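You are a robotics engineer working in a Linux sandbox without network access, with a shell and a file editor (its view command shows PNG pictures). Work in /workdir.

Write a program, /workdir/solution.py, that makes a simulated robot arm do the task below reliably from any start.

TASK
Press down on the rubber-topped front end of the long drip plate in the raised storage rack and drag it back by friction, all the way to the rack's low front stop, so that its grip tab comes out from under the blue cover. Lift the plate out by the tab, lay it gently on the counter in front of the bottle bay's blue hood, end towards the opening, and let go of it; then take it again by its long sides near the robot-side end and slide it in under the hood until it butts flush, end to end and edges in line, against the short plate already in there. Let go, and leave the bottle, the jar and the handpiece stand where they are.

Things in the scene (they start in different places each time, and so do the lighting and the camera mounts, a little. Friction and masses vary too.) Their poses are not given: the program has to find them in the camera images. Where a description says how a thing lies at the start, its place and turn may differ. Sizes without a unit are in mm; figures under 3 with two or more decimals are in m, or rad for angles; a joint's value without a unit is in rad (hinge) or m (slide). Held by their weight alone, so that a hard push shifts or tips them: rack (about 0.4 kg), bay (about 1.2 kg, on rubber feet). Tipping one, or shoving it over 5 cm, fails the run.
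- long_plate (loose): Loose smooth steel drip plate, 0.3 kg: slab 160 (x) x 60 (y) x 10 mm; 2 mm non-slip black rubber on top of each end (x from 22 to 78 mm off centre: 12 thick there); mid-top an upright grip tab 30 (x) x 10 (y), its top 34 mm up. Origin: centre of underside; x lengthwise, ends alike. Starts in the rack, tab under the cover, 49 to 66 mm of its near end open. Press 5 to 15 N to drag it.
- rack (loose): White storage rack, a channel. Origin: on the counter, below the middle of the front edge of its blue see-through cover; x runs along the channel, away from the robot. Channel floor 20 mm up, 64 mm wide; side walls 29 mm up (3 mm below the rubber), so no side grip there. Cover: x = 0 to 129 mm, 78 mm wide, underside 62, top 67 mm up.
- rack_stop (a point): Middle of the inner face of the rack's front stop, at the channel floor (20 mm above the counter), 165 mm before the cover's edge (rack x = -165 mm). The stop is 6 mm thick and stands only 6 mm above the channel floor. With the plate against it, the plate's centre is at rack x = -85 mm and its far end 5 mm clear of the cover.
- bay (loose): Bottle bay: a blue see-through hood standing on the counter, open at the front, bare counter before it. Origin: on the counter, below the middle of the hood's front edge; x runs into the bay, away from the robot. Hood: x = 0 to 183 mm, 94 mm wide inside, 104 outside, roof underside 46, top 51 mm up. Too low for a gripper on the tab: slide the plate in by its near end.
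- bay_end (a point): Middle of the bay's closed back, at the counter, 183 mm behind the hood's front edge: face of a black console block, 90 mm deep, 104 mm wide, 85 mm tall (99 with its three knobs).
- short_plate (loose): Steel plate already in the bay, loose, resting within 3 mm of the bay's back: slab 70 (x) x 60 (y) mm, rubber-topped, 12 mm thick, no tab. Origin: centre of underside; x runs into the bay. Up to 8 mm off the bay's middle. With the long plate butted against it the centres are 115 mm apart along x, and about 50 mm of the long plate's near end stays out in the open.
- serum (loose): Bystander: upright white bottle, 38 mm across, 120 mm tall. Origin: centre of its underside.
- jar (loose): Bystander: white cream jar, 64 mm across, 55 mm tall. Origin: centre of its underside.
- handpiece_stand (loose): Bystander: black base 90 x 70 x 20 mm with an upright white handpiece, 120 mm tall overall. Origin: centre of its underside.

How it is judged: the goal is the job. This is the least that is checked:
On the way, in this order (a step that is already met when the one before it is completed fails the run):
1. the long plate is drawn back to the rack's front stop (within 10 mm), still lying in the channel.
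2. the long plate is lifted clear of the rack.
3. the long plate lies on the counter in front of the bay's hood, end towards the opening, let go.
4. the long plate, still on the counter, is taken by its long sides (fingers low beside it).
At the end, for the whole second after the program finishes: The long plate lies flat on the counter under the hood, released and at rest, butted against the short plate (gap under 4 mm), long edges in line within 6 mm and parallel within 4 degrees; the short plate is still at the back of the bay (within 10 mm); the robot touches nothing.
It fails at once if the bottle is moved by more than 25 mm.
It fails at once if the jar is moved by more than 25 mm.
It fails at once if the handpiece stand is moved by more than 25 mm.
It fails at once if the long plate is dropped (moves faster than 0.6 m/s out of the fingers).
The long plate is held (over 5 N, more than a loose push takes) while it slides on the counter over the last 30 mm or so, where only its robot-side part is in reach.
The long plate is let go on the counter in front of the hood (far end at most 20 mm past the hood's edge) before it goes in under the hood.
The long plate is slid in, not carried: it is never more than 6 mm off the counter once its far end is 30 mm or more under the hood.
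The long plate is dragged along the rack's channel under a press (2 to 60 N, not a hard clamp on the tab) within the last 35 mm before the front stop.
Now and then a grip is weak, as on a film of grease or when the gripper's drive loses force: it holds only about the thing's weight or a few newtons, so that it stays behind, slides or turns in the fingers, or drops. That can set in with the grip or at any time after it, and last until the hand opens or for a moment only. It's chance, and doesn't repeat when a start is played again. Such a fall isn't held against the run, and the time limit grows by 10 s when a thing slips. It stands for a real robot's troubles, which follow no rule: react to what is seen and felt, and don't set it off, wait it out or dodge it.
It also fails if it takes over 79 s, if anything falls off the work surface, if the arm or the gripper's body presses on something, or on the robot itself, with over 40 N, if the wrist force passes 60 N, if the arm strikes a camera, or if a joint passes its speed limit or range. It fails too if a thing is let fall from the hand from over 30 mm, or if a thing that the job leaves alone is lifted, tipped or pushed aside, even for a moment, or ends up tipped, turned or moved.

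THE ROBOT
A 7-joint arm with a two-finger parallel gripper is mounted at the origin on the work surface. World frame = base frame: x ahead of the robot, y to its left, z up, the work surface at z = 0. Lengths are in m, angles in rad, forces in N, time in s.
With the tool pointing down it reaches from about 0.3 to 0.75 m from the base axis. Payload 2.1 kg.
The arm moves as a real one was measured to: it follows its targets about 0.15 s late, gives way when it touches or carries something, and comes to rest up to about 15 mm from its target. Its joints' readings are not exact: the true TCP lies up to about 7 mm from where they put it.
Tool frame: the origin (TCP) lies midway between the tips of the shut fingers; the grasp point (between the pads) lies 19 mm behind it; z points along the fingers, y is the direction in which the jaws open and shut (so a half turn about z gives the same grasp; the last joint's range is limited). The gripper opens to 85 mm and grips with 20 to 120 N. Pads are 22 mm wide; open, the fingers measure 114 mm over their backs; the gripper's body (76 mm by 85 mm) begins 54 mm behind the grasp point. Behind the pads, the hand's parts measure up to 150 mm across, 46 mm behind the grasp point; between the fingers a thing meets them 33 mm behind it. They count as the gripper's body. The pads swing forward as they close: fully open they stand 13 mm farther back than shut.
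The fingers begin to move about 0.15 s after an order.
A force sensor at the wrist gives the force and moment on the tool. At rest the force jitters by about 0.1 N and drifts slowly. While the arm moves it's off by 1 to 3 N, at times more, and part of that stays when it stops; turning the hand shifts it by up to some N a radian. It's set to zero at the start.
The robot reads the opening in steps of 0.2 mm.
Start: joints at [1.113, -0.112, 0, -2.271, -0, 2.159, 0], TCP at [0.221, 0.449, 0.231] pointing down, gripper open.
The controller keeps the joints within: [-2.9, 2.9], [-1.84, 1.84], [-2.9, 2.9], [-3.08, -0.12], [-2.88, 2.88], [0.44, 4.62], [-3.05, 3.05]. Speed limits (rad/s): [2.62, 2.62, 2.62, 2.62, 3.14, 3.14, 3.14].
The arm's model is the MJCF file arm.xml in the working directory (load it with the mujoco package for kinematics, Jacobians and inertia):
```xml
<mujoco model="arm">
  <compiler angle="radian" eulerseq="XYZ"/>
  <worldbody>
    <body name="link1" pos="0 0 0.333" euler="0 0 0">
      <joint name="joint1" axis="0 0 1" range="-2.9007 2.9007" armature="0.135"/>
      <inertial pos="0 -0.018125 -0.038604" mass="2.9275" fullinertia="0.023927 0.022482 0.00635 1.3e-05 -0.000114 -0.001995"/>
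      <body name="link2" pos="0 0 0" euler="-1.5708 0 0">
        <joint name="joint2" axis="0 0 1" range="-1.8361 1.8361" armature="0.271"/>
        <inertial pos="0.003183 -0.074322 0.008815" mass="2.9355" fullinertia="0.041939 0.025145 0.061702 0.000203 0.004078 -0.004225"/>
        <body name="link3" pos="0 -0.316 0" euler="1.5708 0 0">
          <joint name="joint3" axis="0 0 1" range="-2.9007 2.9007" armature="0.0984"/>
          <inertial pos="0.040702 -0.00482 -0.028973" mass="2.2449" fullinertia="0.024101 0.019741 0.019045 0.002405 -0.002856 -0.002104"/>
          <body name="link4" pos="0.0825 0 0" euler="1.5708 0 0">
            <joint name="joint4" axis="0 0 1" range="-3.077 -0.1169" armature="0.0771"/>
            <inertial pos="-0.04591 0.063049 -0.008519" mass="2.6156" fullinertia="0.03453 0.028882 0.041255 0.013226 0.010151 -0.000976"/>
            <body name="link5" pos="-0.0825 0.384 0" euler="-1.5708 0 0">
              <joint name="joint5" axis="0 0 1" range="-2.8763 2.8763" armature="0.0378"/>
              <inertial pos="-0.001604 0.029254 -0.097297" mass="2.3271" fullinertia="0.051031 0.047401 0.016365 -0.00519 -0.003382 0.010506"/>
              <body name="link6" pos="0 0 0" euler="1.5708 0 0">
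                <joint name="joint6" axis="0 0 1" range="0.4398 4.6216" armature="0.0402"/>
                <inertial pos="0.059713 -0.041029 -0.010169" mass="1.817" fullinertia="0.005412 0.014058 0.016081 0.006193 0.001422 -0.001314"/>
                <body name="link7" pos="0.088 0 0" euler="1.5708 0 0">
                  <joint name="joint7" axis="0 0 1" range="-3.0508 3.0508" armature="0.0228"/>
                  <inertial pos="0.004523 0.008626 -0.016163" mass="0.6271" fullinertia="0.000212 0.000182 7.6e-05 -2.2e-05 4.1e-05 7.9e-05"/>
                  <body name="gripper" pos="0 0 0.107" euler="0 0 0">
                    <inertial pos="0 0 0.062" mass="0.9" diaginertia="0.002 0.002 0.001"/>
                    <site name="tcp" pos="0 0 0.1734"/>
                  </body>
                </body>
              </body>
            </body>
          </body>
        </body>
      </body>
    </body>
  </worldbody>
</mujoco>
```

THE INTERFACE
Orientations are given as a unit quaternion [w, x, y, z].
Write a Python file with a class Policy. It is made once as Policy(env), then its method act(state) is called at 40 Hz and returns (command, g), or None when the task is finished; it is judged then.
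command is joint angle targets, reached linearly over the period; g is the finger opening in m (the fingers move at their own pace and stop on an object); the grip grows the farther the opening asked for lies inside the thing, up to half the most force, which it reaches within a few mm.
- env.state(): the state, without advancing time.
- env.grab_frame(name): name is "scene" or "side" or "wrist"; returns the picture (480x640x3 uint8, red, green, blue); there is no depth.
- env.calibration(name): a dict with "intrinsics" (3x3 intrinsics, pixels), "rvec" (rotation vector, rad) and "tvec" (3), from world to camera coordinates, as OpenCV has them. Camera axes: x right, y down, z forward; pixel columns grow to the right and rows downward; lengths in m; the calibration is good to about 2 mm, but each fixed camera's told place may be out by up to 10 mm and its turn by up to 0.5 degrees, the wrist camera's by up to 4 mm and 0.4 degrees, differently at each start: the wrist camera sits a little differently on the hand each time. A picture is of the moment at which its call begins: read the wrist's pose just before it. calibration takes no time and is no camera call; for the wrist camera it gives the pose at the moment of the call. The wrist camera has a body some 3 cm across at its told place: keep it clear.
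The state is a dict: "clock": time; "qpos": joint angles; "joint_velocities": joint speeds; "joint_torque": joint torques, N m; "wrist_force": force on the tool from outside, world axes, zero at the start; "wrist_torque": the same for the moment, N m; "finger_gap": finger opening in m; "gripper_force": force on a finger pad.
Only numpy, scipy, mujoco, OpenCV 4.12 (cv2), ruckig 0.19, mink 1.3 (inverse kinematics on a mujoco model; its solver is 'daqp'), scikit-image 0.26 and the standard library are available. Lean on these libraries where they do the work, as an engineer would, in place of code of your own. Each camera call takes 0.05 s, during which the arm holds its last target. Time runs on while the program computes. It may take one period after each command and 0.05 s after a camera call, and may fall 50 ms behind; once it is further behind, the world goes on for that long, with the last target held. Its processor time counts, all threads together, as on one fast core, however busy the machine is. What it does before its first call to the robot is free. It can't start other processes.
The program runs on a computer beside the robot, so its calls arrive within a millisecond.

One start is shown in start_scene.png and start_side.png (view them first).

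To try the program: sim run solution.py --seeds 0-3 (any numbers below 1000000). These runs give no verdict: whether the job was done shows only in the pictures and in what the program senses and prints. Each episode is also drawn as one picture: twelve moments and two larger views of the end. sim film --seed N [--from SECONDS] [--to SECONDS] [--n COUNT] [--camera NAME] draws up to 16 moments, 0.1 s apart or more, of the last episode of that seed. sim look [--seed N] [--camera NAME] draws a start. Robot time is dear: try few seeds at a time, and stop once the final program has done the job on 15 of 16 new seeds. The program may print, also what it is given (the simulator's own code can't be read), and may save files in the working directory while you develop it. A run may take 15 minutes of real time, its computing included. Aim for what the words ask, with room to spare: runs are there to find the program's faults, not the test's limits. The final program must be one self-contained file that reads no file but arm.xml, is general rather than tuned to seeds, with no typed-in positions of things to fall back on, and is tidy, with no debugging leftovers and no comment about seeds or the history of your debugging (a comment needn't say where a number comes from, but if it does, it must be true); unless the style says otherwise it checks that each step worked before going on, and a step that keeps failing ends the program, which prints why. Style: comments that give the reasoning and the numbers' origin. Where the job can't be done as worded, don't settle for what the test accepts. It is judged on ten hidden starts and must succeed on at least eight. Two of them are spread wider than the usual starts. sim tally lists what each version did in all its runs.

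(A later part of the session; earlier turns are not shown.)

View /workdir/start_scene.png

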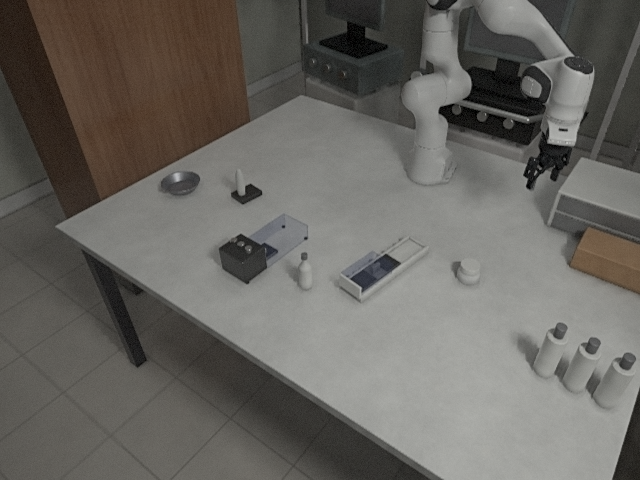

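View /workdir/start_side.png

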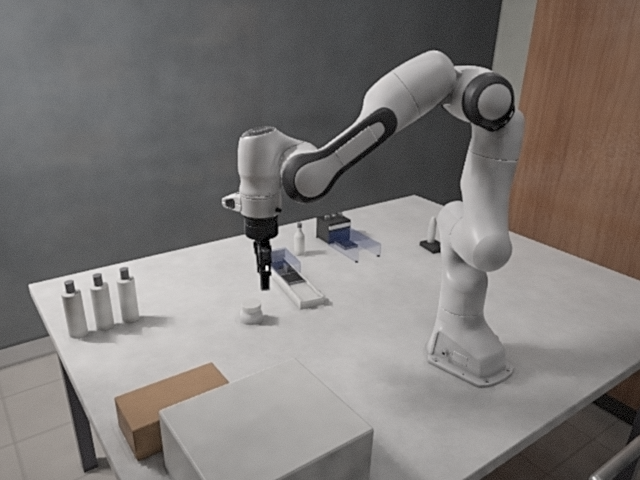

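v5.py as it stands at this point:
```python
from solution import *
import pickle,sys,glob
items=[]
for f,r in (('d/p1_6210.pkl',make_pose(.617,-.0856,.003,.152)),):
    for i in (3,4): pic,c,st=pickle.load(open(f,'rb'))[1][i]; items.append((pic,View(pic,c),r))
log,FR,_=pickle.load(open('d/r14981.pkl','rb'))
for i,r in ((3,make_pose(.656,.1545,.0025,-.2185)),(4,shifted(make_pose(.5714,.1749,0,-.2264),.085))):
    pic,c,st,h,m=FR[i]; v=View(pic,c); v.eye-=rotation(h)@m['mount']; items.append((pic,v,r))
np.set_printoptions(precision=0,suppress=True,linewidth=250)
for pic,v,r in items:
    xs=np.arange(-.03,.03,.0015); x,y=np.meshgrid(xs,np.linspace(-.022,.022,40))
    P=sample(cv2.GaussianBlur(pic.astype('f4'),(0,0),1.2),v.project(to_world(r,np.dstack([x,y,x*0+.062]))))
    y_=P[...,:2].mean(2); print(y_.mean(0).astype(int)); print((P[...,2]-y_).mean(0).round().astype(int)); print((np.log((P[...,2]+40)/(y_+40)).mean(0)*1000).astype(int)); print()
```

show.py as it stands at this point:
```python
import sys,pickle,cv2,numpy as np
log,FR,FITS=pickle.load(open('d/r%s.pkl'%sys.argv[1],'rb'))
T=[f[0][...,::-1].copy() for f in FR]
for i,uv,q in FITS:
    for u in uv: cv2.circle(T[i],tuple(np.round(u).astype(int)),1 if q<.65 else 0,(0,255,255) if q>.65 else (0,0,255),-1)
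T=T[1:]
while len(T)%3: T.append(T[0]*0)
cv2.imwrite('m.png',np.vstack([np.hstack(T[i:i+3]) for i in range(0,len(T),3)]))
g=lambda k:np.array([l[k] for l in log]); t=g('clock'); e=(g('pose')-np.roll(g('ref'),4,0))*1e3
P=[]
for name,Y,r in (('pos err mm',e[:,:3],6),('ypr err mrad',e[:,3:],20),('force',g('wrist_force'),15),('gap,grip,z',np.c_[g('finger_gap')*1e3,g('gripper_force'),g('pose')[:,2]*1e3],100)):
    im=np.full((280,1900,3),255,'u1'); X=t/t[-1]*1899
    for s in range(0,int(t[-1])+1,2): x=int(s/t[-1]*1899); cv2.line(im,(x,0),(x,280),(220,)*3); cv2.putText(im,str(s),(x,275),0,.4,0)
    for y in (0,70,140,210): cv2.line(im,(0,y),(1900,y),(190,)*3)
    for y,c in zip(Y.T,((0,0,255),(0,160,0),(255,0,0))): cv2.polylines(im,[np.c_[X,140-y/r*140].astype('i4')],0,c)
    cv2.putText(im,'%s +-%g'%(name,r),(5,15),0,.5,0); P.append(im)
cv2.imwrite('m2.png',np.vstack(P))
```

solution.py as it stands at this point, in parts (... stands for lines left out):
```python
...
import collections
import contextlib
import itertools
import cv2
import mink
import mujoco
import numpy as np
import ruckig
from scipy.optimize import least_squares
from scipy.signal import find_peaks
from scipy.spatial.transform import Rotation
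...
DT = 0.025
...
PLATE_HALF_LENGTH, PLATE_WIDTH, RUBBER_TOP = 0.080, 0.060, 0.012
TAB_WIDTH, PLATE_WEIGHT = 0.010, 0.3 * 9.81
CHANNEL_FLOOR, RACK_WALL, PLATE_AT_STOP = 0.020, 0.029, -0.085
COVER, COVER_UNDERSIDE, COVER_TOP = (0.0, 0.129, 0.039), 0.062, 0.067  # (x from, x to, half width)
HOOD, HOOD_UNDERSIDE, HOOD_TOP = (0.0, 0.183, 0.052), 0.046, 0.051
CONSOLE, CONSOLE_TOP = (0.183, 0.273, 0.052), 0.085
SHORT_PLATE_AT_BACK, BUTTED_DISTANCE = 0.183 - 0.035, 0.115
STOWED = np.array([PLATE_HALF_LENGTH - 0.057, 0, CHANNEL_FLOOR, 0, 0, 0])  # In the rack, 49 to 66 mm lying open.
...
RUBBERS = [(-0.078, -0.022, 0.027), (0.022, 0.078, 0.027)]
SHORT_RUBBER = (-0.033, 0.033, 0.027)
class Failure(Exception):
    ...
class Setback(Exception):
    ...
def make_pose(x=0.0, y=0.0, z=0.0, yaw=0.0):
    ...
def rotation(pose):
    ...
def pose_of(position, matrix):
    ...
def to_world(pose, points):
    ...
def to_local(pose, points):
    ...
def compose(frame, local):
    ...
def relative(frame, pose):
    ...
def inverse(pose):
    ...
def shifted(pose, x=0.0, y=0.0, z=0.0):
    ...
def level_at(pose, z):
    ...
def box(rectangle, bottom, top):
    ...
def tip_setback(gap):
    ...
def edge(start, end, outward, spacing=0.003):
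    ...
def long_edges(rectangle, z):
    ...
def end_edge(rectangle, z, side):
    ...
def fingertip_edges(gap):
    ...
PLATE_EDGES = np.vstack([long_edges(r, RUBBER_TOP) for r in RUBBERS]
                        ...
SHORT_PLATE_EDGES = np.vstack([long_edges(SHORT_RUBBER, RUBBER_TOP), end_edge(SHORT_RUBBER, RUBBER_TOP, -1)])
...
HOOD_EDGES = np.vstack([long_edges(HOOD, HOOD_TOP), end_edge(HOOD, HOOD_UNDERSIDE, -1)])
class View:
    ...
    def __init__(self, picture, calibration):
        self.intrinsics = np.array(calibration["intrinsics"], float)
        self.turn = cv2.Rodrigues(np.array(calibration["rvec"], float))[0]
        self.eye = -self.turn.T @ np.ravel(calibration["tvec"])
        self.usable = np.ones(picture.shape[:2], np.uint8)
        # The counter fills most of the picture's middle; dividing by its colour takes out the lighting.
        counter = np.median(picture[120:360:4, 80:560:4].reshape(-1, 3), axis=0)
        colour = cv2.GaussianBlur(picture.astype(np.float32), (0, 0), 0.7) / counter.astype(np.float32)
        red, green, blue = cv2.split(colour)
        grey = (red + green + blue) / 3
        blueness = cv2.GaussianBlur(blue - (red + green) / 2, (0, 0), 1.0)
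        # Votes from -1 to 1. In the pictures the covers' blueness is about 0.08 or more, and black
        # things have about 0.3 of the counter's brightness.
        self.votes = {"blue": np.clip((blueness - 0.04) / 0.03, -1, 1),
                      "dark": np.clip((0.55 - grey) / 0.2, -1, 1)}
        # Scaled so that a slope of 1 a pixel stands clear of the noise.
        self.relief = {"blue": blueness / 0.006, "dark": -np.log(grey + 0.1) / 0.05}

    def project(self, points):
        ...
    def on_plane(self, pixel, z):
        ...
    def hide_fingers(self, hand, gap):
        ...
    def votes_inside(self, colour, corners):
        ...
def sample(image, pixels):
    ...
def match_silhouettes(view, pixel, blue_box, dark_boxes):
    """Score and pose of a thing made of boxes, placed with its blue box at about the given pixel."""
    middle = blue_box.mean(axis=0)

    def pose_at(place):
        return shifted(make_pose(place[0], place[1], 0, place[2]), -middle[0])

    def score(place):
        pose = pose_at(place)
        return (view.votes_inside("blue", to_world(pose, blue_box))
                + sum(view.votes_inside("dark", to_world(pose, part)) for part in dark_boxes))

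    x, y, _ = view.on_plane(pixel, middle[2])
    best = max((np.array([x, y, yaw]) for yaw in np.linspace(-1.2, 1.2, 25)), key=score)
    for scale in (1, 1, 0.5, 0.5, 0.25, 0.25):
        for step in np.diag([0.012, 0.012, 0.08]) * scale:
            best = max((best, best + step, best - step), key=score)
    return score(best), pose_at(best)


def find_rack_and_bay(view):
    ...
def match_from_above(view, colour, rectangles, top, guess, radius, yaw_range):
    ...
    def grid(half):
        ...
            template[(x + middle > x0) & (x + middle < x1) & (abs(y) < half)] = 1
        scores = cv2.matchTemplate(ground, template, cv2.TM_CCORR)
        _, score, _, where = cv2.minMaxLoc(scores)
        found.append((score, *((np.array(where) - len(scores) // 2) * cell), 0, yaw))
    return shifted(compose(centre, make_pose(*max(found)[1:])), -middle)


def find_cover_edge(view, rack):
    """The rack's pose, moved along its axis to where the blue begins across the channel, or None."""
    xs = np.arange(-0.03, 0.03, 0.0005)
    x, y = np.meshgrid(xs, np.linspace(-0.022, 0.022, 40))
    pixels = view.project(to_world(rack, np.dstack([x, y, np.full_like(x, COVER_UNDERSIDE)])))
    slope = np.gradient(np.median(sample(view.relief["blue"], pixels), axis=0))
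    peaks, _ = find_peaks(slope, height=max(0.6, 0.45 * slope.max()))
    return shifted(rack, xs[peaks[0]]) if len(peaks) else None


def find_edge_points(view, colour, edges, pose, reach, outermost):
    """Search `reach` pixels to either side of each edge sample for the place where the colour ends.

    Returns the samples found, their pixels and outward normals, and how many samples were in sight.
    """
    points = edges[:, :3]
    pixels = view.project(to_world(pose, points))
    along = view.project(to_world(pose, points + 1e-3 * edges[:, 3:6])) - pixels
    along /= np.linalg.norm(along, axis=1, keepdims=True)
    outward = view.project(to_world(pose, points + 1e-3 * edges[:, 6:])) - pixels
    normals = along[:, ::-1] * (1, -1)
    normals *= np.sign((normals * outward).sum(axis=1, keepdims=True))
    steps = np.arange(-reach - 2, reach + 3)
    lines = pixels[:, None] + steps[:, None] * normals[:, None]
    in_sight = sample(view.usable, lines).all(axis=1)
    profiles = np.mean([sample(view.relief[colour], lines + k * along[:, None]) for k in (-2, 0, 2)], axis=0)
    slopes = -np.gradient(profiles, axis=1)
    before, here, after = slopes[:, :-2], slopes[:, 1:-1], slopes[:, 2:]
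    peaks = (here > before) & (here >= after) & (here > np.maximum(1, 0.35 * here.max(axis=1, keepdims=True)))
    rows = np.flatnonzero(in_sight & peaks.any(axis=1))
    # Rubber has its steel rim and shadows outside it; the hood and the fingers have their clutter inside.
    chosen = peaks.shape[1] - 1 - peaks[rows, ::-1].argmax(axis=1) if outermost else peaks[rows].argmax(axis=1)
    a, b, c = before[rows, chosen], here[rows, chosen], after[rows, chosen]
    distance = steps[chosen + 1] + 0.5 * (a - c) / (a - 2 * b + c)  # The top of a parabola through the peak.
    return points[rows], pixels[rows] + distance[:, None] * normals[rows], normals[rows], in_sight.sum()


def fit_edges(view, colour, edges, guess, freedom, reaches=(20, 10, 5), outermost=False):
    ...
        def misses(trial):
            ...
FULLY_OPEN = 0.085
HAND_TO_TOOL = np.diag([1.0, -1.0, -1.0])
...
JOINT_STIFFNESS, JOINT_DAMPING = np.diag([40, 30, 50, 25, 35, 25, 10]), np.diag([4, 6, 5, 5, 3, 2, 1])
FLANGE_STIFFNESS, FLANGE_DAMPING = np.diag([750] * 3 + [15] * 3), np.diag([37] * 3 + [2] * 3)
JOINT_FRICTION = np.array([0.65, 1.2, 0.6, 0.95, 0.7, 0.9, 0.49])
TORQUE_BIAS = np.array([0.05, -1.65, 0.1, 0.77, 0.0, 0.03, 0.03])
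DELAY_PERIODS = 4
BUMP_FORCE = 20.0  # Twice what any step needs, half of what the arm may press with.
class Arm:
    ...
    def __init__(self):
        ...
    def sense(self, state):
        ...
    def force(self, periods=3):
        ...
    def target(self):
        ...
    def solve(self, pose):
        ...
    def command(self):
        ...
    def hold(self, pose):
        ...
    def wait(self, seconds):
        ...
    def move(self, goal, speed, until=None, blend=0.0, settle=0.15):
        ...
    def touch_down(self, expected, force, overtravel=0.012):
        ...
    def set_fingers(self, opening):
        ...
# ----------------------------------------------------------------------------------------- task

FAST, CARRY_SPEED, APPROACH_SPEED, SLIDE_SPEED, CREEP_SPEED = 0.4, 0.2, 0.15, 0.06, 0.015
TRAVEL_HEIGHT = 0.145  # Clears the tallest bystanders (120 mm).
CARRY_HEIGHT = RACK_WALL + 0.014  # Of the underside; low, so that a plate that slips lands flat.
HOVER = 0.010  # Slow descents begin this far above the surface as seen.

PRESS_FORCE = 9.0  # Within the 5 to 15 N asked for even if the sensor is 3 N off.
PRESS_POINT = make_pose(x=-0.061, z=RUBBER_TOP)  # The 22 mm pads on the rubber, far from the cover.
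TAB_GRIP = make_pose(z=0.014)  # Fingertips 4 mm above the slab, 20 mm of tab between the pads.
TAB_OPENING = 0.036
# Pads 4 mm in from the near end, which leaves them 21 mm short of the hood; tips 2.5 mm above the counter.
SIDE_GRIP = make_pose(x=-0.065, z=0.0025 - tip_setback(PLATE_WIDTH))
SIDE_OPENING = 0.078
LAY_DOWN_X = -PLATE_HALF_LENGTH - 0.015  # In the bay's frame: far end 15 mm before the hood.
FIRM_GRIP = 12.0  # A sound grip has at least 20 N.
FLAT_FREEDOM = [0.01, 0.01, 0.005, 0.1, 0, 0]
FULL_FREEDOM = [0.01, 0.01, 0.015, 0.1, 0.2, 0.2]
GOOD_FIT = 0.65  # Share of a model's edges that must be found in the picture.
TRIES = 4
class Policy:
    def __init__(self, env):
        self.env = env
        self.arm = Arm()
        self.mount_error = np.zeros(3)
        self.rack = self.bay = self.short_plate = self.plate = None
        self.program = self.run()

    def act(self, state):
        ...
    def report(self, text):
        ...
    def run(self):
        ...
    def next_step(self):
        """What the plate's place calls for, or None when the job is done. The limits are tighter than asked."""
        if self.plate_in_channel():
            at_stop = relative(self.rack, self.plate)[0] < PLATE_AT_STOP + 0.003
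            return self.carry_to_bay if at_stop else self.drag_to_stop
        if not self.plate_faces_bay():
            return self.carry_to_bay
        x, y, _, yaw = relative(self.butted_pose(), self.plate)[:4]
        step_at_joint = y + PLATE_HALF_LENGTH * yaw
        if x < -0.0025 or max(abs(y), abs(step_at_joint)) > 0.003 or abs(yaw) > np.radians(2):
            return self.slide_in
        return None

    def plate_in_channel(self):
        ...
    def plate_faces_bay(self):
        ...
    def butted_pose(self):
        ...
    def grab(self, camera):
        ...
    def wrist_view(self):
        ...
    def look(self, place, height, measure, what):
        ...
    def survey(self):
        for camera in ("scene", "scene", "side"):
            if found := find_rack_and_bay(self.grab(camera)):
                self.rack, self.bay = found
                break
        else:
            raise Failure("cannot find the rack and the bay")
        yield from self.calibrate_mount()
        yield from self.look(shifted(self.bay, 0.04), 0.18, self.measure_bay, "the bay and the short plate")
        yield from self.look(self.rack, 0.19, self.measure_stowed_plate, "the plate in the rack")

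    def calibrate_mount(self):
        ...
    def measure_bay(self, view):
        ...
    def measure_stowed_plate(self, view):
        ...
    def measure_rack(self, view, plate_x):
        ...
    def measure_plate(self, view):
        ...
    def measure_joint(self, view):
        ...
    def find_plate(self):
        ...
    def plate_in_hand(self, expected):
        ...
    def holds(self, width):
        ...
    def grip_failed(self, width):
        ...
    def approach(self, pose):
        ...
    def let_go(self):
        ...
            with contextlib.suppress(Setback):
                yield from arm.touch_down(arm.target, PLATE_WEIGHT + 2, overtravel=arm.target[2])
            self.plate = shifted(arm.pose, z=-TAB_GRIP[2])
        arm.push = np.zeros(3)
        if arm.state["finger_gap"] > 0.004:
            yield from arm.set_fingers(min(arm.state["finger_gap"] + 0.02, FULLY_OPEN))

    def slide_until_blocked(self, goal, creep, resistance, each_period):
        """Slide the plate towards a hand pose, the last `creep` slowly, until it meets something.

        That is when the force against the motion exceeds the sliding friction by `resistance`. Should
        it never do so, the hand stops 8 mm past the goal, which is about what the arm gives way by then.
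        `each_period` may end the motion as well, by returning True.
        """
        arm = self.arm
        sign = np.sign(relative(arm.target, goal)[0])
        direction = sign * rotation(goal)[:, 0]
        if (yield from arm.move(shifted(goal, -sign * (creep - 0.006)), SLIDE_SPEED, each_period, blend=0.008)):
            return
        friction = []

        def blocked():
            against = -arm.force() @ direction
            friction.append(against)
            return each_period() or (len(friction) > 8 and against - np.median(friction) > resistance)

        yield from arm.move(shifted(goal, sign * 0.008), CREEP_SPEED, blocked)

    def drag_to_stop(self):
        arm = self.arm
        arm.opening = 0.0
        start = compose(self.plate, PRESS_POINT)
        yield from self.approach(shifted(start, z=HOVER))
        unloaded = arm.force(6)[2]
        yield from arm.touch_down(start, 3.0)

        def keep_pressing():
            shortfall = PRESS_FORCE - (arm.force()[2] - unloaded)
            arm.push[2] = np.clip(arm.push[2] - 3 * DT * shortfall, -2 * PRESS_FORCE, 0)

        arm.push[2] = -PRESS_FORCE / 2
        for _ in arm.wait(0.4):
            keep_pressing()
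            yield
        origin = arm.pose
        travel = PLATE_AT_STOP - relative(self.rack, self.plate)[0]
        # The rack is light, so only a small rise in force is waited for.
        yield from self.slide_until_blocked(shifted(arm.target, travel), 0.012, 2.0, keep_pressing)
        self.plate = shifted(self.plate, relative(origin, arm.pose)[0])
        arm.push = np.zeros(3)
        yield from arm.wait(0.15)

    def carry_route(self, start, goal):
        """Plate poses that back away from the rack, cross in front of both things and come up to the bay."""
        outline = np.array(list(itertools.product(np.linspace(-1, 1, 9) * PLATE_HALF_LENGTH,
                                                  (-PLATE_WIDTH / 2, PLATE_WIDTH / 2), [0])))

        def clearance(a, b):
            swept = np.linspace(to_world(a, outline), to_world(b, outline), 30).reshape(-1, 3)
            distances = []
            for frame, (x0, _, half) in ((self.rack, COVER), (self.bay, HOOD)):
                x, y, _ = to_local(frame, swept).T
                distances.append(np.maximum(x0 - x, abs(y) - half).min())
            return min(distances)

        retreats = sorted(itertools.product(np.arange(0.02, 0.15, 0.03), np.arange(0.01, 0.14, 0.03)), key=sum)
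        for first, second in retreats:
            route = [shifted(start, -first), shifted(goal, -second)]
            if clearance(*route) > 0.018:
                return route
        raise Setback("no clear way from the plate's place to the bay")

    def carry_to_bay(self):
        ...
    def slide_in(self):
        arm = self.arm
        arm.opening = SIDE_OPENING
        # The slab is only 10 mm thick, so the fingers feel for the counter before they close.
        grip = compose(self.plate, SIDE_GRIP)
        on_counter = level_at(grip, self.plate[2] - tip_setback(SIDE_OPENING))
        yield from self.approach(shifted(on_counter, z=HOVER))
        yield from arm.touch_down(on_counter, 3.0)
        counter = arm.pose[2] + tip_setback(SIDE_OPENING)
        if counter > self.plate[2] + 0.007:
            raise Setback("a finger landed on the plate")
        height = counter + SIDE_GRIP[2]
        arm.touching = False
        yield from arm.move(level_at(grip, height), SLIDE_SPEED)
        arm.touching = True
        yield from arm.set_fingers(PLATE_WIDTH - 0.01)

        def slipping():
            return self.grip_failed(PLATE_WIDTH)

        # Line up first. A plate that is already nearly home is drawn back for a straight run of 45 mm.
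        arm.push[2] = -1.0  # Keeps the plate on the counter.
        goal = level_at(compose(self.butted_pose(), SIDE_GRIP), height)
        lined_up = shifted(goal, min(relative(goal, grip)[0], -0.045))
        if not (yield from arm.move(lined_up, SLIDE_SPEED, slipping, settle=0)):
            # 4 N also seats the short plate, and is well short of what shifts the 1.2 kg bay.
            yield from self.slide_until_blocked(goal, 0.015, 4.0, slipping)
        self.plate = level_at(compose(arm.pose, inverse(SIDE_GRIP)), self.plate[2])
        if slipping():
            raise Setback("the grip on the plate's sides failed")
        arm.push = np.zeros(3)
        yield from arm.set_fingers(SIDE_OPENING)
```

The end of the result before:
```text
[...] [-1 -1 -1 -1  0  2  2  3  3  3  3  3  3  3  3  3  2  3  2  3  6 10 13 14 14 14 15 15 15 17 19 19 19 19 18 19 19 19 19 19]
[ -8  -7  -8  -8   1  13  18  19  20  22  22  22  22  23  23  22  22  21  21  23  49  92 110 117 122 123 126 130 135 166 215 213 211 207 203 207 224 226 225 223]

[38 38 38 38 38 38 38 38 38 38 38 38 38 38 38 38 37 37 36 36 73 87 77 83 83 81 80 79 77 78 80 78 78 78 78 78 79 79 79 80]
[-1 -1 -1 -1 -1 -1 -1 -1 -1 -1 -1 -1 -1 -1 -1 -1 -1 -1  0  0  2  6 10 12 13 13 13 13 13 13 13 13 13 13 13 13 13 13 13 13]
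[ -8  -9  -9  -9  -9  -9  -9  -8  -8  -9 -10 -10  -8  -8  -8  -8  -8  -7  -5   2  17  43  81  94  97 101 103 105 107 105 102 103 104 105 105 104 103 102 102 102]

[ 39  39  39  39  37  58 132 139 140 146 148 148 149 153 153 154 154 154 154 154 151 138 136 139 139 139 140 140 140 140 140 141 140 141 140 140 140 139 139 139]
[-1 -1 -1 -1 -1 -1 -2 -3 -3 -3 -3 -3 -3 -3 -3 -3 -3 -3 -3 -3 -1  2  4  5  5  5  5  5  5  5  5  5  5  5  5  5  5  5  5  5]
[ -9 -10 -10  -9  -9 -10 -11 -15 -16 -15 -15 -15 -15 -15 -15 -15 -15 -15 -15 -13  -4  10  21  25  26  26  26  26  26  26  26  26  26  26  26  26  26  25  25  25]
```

```bash
cd /workdir; cat > ed.py <<'E'
s=open('solution.py').read()
def rep(a,b):
    global s
    assert s.count(a)==1,(s.count(a),a)
    s=s.replace(a,b)
def between(a,b,new):
    global s
    i=s.index(a); j=s.index(b,i) if b else len(s); s=s[:i]+new+s[j:]
def save():
    open('solution.py','w').write(s); open('dev.py','w').write(s+open('dev_tail.py').read())
E
python - <<'E'
from ed import *
between("def find_cover_edge","def find_edge_points",'''def find_cover_edge(view, rack):
    """The rack's pose, moved along its axis to where the blue begins across the channel, or None."""
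    xs, span = np.arange(-0.025, 0.025, 0.0005), 8
    x, y = np.meshgrid(xs, np.linspace(-0.022, 0.022, 40))
    pixels = view.project(to_world(rack, np.dstack([x, y, np.full_like(x, COVER_UNDERSIDE)])))
    grey, blueness = (sample(image, pixels).mean(axis=0) for image in (view.grey, view.blueness))
    # Rubber, steel and the white floor have nearly the same tint, whatever the light; the cover changes
    # it, and the more so the darker the thing below. Its step measures 0.05 or more, the others about 0.01.
    tint = blueness / np.maximum(grey, 0.05)
    steps = (tint[span:] - tint[:-span]) * np.minimum(grey[span:], grey[:-span])
    peaks, _ = find_peaks(steps, height=max(0.025, 0.35 * steps.max()), distance=span)
    return shifted(rack, xs[peaks[0] + span // 2]) if len(peaks) else None


''')
rep('''        grey = (red + green + blue) / 3
        blueness = cv2''','''        self.grey = grey = (red + green + blue) / 3
        self.blueness = blueness = cv2''')
rep('''    best = max((np.array([x, y, yaw]) for yaw in np.linspace(-1.2, 1.2, 25)), key=score)
''','''    # Against a yellowish counter the rack's white front looks blue too, which draws the blob's centre forward.
    best = max((np.array([x + ahead * np.cos(yaw), y + ahead * np.sin(yaw), yaw])
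                for yaw in np.linspace(-1.0, 1.0, 21) for ahead in (0, 0.03, 0.06)), key=score)
''')
between("    def slide_until_blocked","    def drag_to_stop","")
between("        origin = arm.pose\n","    def carry_route",'''
        # The rack slides on the counter under little more force than the plate does in the channel, so the
        # stop cannot be felt. The hand goes the distance seen, plus 1.5 mm to be sure of reaching it.
        origin = np.r_[arm.pose[:3], arm.target[3:]]
        distance = relative(self.rack, self.plate)[0] - PLATE_AT_STOP + 0.0015

        def arrived():
            keep_pressing()
            return relative(origin, arm.pose)[0] < -distance

        # Under this load the hand trails its target by some 6 mm, so the slow part aims past the end.
        if not (yield from arm.move(shifted(origin, -distance - 0.002), SLIDE_SPEED, arrived, blend=0.004)):
            yield from arm.move(shifted(origin, -distance - 0.01), CREEP_SPEED, arrived)
        self.plate = shifted(self.plate, relative(origin, arm.pose)[0])
        arm.push = np.zeros(3)
        yield from arm.wait(0.15)

''')
rep("PRESS_FORCE = 9.0  # Within the 5 to 15 N asked for even if the sensor is 3 N off.","PRESS_FORCE = 7.0  # Low in the 5 to 15 N asked for: the lighter the press, the better the rack stays put.")
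between("        if not (yield from arm.move(lined_up","        self.plate = level_at(compose(arm.pose",'''        friction = []

        def butted():
            # 4 N over the sliding friction also seats the short plate, but does not shift the 1.2 kg bay.
            friction.append(-arm.force() @ rotation(goal)[:, 0])
            return slipping() or friction[-1] - np.median(friction) > 4.0

        # The last leg aims past the joint by about as much as the arm gives way.
        for pose, speed, until, blend in ((lined_up, SLIDE_SPEED, slipping, 0.0005),
                                          (shifted(goal, -0.008), SLIDE_SPEED, slipping, 0.008),
                                          (shifted(goal, 0.013), CREEP_SPEED, butted, 0)):
            if (yield from arm.move(pose, speed, until, blend)):
                break
''')
rep('''            at_stop = relative(self.rack, self.plate)[0] < PLATE_AT_STOP + 0.003
            return self.carry_to_bay if at_stop else self.drag_to_stop
''','''            if relative(self.rack, self.plate)[0] < PLATE_AT_STOP + 0.003:
                return self.carry_to_bay
            if np.linalg.norm(relative(self.rack_at_start, self.rack)[:2]) > 0.025:
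                raise Failure("the rack comes along with the plate")
            return self.drag_to_stop
''')
rep('''"the plate in the rack")\n''','''"the plate in the rack")\n        self.rack_at_start = self.rack\n''')
rep("self.rack = self.bay = self.short","self.rack = self.rack_at_start = self.bay = self.short")
save()
E
cat >> v5.py <<'E'
for pic,v,r in items: print(relative(r,find_cover_edge(v,r))[0])
E
python v5.py | tail -4; sim run dev.py --seeds 0-1; python show.py 14981
```

View /workdir/m.png

View /workdir/m2.png

```text
0.0004999999999999741
0.0004999999999999741
0.0025000000000000044
0.0009999999999999907
seed 0: ran (56.94 s, 0.12 s of it while the program computed)
  peaks (forces smoothed over 0.04 s; joint_speed as a share of its limit): {'wrist_N': 11.59, 'joint_speed': 0.43}
  printed:
    id 14981
       rack [ 658.4  154.     2.5 -218.4] inrack [30.] plate [ 687.7  147.5   22.5 -218.4    0.     0. ] vs goal [  65.8  200.2   19.9 -296.8] short [144.3   2.8   0.   13.4]
      4.1 s  drag to stop, try 1
       touch [-0.1  0.2 -0.3  1.1  0.7  0. ]
       rack [ 658.1  154.8   -0.1 -227.7] inrack [-86.2] plate [ 574.1  174.3   19.9 -227.7    0.     0. ] vs goal [ -45.3  235.8   17.3 -306.1] short [144.3   2.8   0.   13.4]
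     11.0 s  carry to bay, try 1
       held [ -1.5  -0.5 -14.    2.7 -12.3 -11.7]
       held [ -1.5  -0.5 -13.9   3.4 -14.5 -14.2]
       touch [-0.2  0.1 -2.2 -0.1  0.8 -0.9]
       rack [ 658.1  154.8   -0.1 -227.7] inrack [-88.8] plate [514.6 -71.3  -0.1  72.4   0.    0. ] vs goal [-123.9   -4.3   -2.6   -6. ] short [144.3   2.8   0.   13.4]
     19.9 s  slide in, try 1
       touch [ 0.3  0.2  1.5 -1.3  0.5  0.3]
       rack [ 658.1  154.8   -0.1 -227.7] inrack [31.6] plate [640.6 -60.3   0.1 112.8   0.    0. ] vs goal [ 2.6 -3.3 -2.5 34.4] short [144.3   2.8   0.   13.4]
     29.1 s  slide in, try 2
       touch [-0.1  0.5  2.1 -0.6  0.6  0.2]
       rack [ 658.1  154.8   -0.1 -227.7] inrack [31.8] plate [640.9 -60.5   0.2 104.9   0.    0. ] vs goal [ 2.9 -3.4 -2.4 26.5] short [144.3   2.8   0.   13.4]
     37.8 s  slide in, try 3
       touch [-0.1  0.6  2.1 -0.2  0.6  0.2]
       rack [ 658.1  154.8   -0.1 -227.7] inrack [31.9] plate [640.9 -60.6   0.2 103.9   0.    0. ] vs goal [ 2.9 -3.6 -2.4 25.5] short [144.3   2.8   0.   13.4]
     46.6 s  slide in, try 4
       touch [-0.1  0.6  2.1 -0.2  0.6  0.2]
       rack [ 658.1  154.8   -0.1 -227.7] inrack [32.9] plate [641.6 -62.    0.4  80.1   0.    0. ] vs goal [ 3.5 -5.  -2.2  1.7] short [144.3   2.8   0.   13.4]
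     55.5 s  giving up: 'slide in' has not worked in 4 tries
       mount [4.  1.4 1.8] bay [608.6 -60.4   2.6  65. ] q 1:1.00 2:0.98 2:1.00 3:0.96 4:0.91 5:1.00 6:1.00 7:1.00 8:0.90 9:0.89 10:0.90 11:0.90
seed 1: ran (30.63 s, 0.06 s of it while the program computed)
  peaks (forces smoothed over 0.04 s; joint_speed as a share of its limit): {'wrist_N': 9.63, 'joint_speed': 0.35}
  printed:
    id 27055
       rack [613.6 -83.1   1.3 151.4] inrack [14.5] plate [627.9 -80.9  21.3 151.4   0.    0. ] vs goal [  80.2 -345.2   18.2  225.6] short [146.3  -3.5   0.   -8.5]
      4.2 s  drag to stop, try 1
       touch [-0.2  0.8  0.5 -0.3  0.7  0.6]
       rack [613.  -82.2   0.3 152.5] inrack [-85.7] plate [528.3 -95.2  20.3 152.5   0.    0. ] vs goal [ -18.1 -366.8   17.2  226.7] short [146.3  -3.5   0.   -8.5]
     10.6 s  carry to bay, try 1
       held [  0.9  -0.4 -14.5   2.   -0.6 -10.3]
       held [  1.   -0.4 -14.2   2.6  -4.2  -0.4]
       touch [ 0.4 -0.3 -2.6  1.6  0.8  1.3]
       rack [613.  -82.2   0.3 152.5] inrack [-105.5] plate [451.2 275.7  -0.3 -81.9   0.    0. ] vs goal [-122.4   -2.7   -3.3   -7.7] short [146.3  -3.5   0.   -8.5]
     20.0 s  slide in, try 1
       touch [ 0.4 -0.2  1.5  0.4  0.6 -0.6]
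       rack [613.  -82.2   0.3 152.5] inrack [16.8] plate [576.2 267.4   0.2 -63.2   0.    0. ] vs goal [ 2.8 -1.6 -2.8 11.1] short [146.3  -3.5   0.   -8.5]
     29.3 s  done: the plates are butted and in line
       mount [ 3.4 -2.6  1.2] bay [542.5 273.8   3.1 -65.8] q 1:1.00 2:0.97 2:1.00 3:1.00 4:1.00 5:1.00 6:1.00 7:0.88 8:0.85
seed 0 drawn, picture: /workdir/pics/film_18_0.png
seed 1 drawn, picture: /workdir/pics/film_18_1.png
2 run
```

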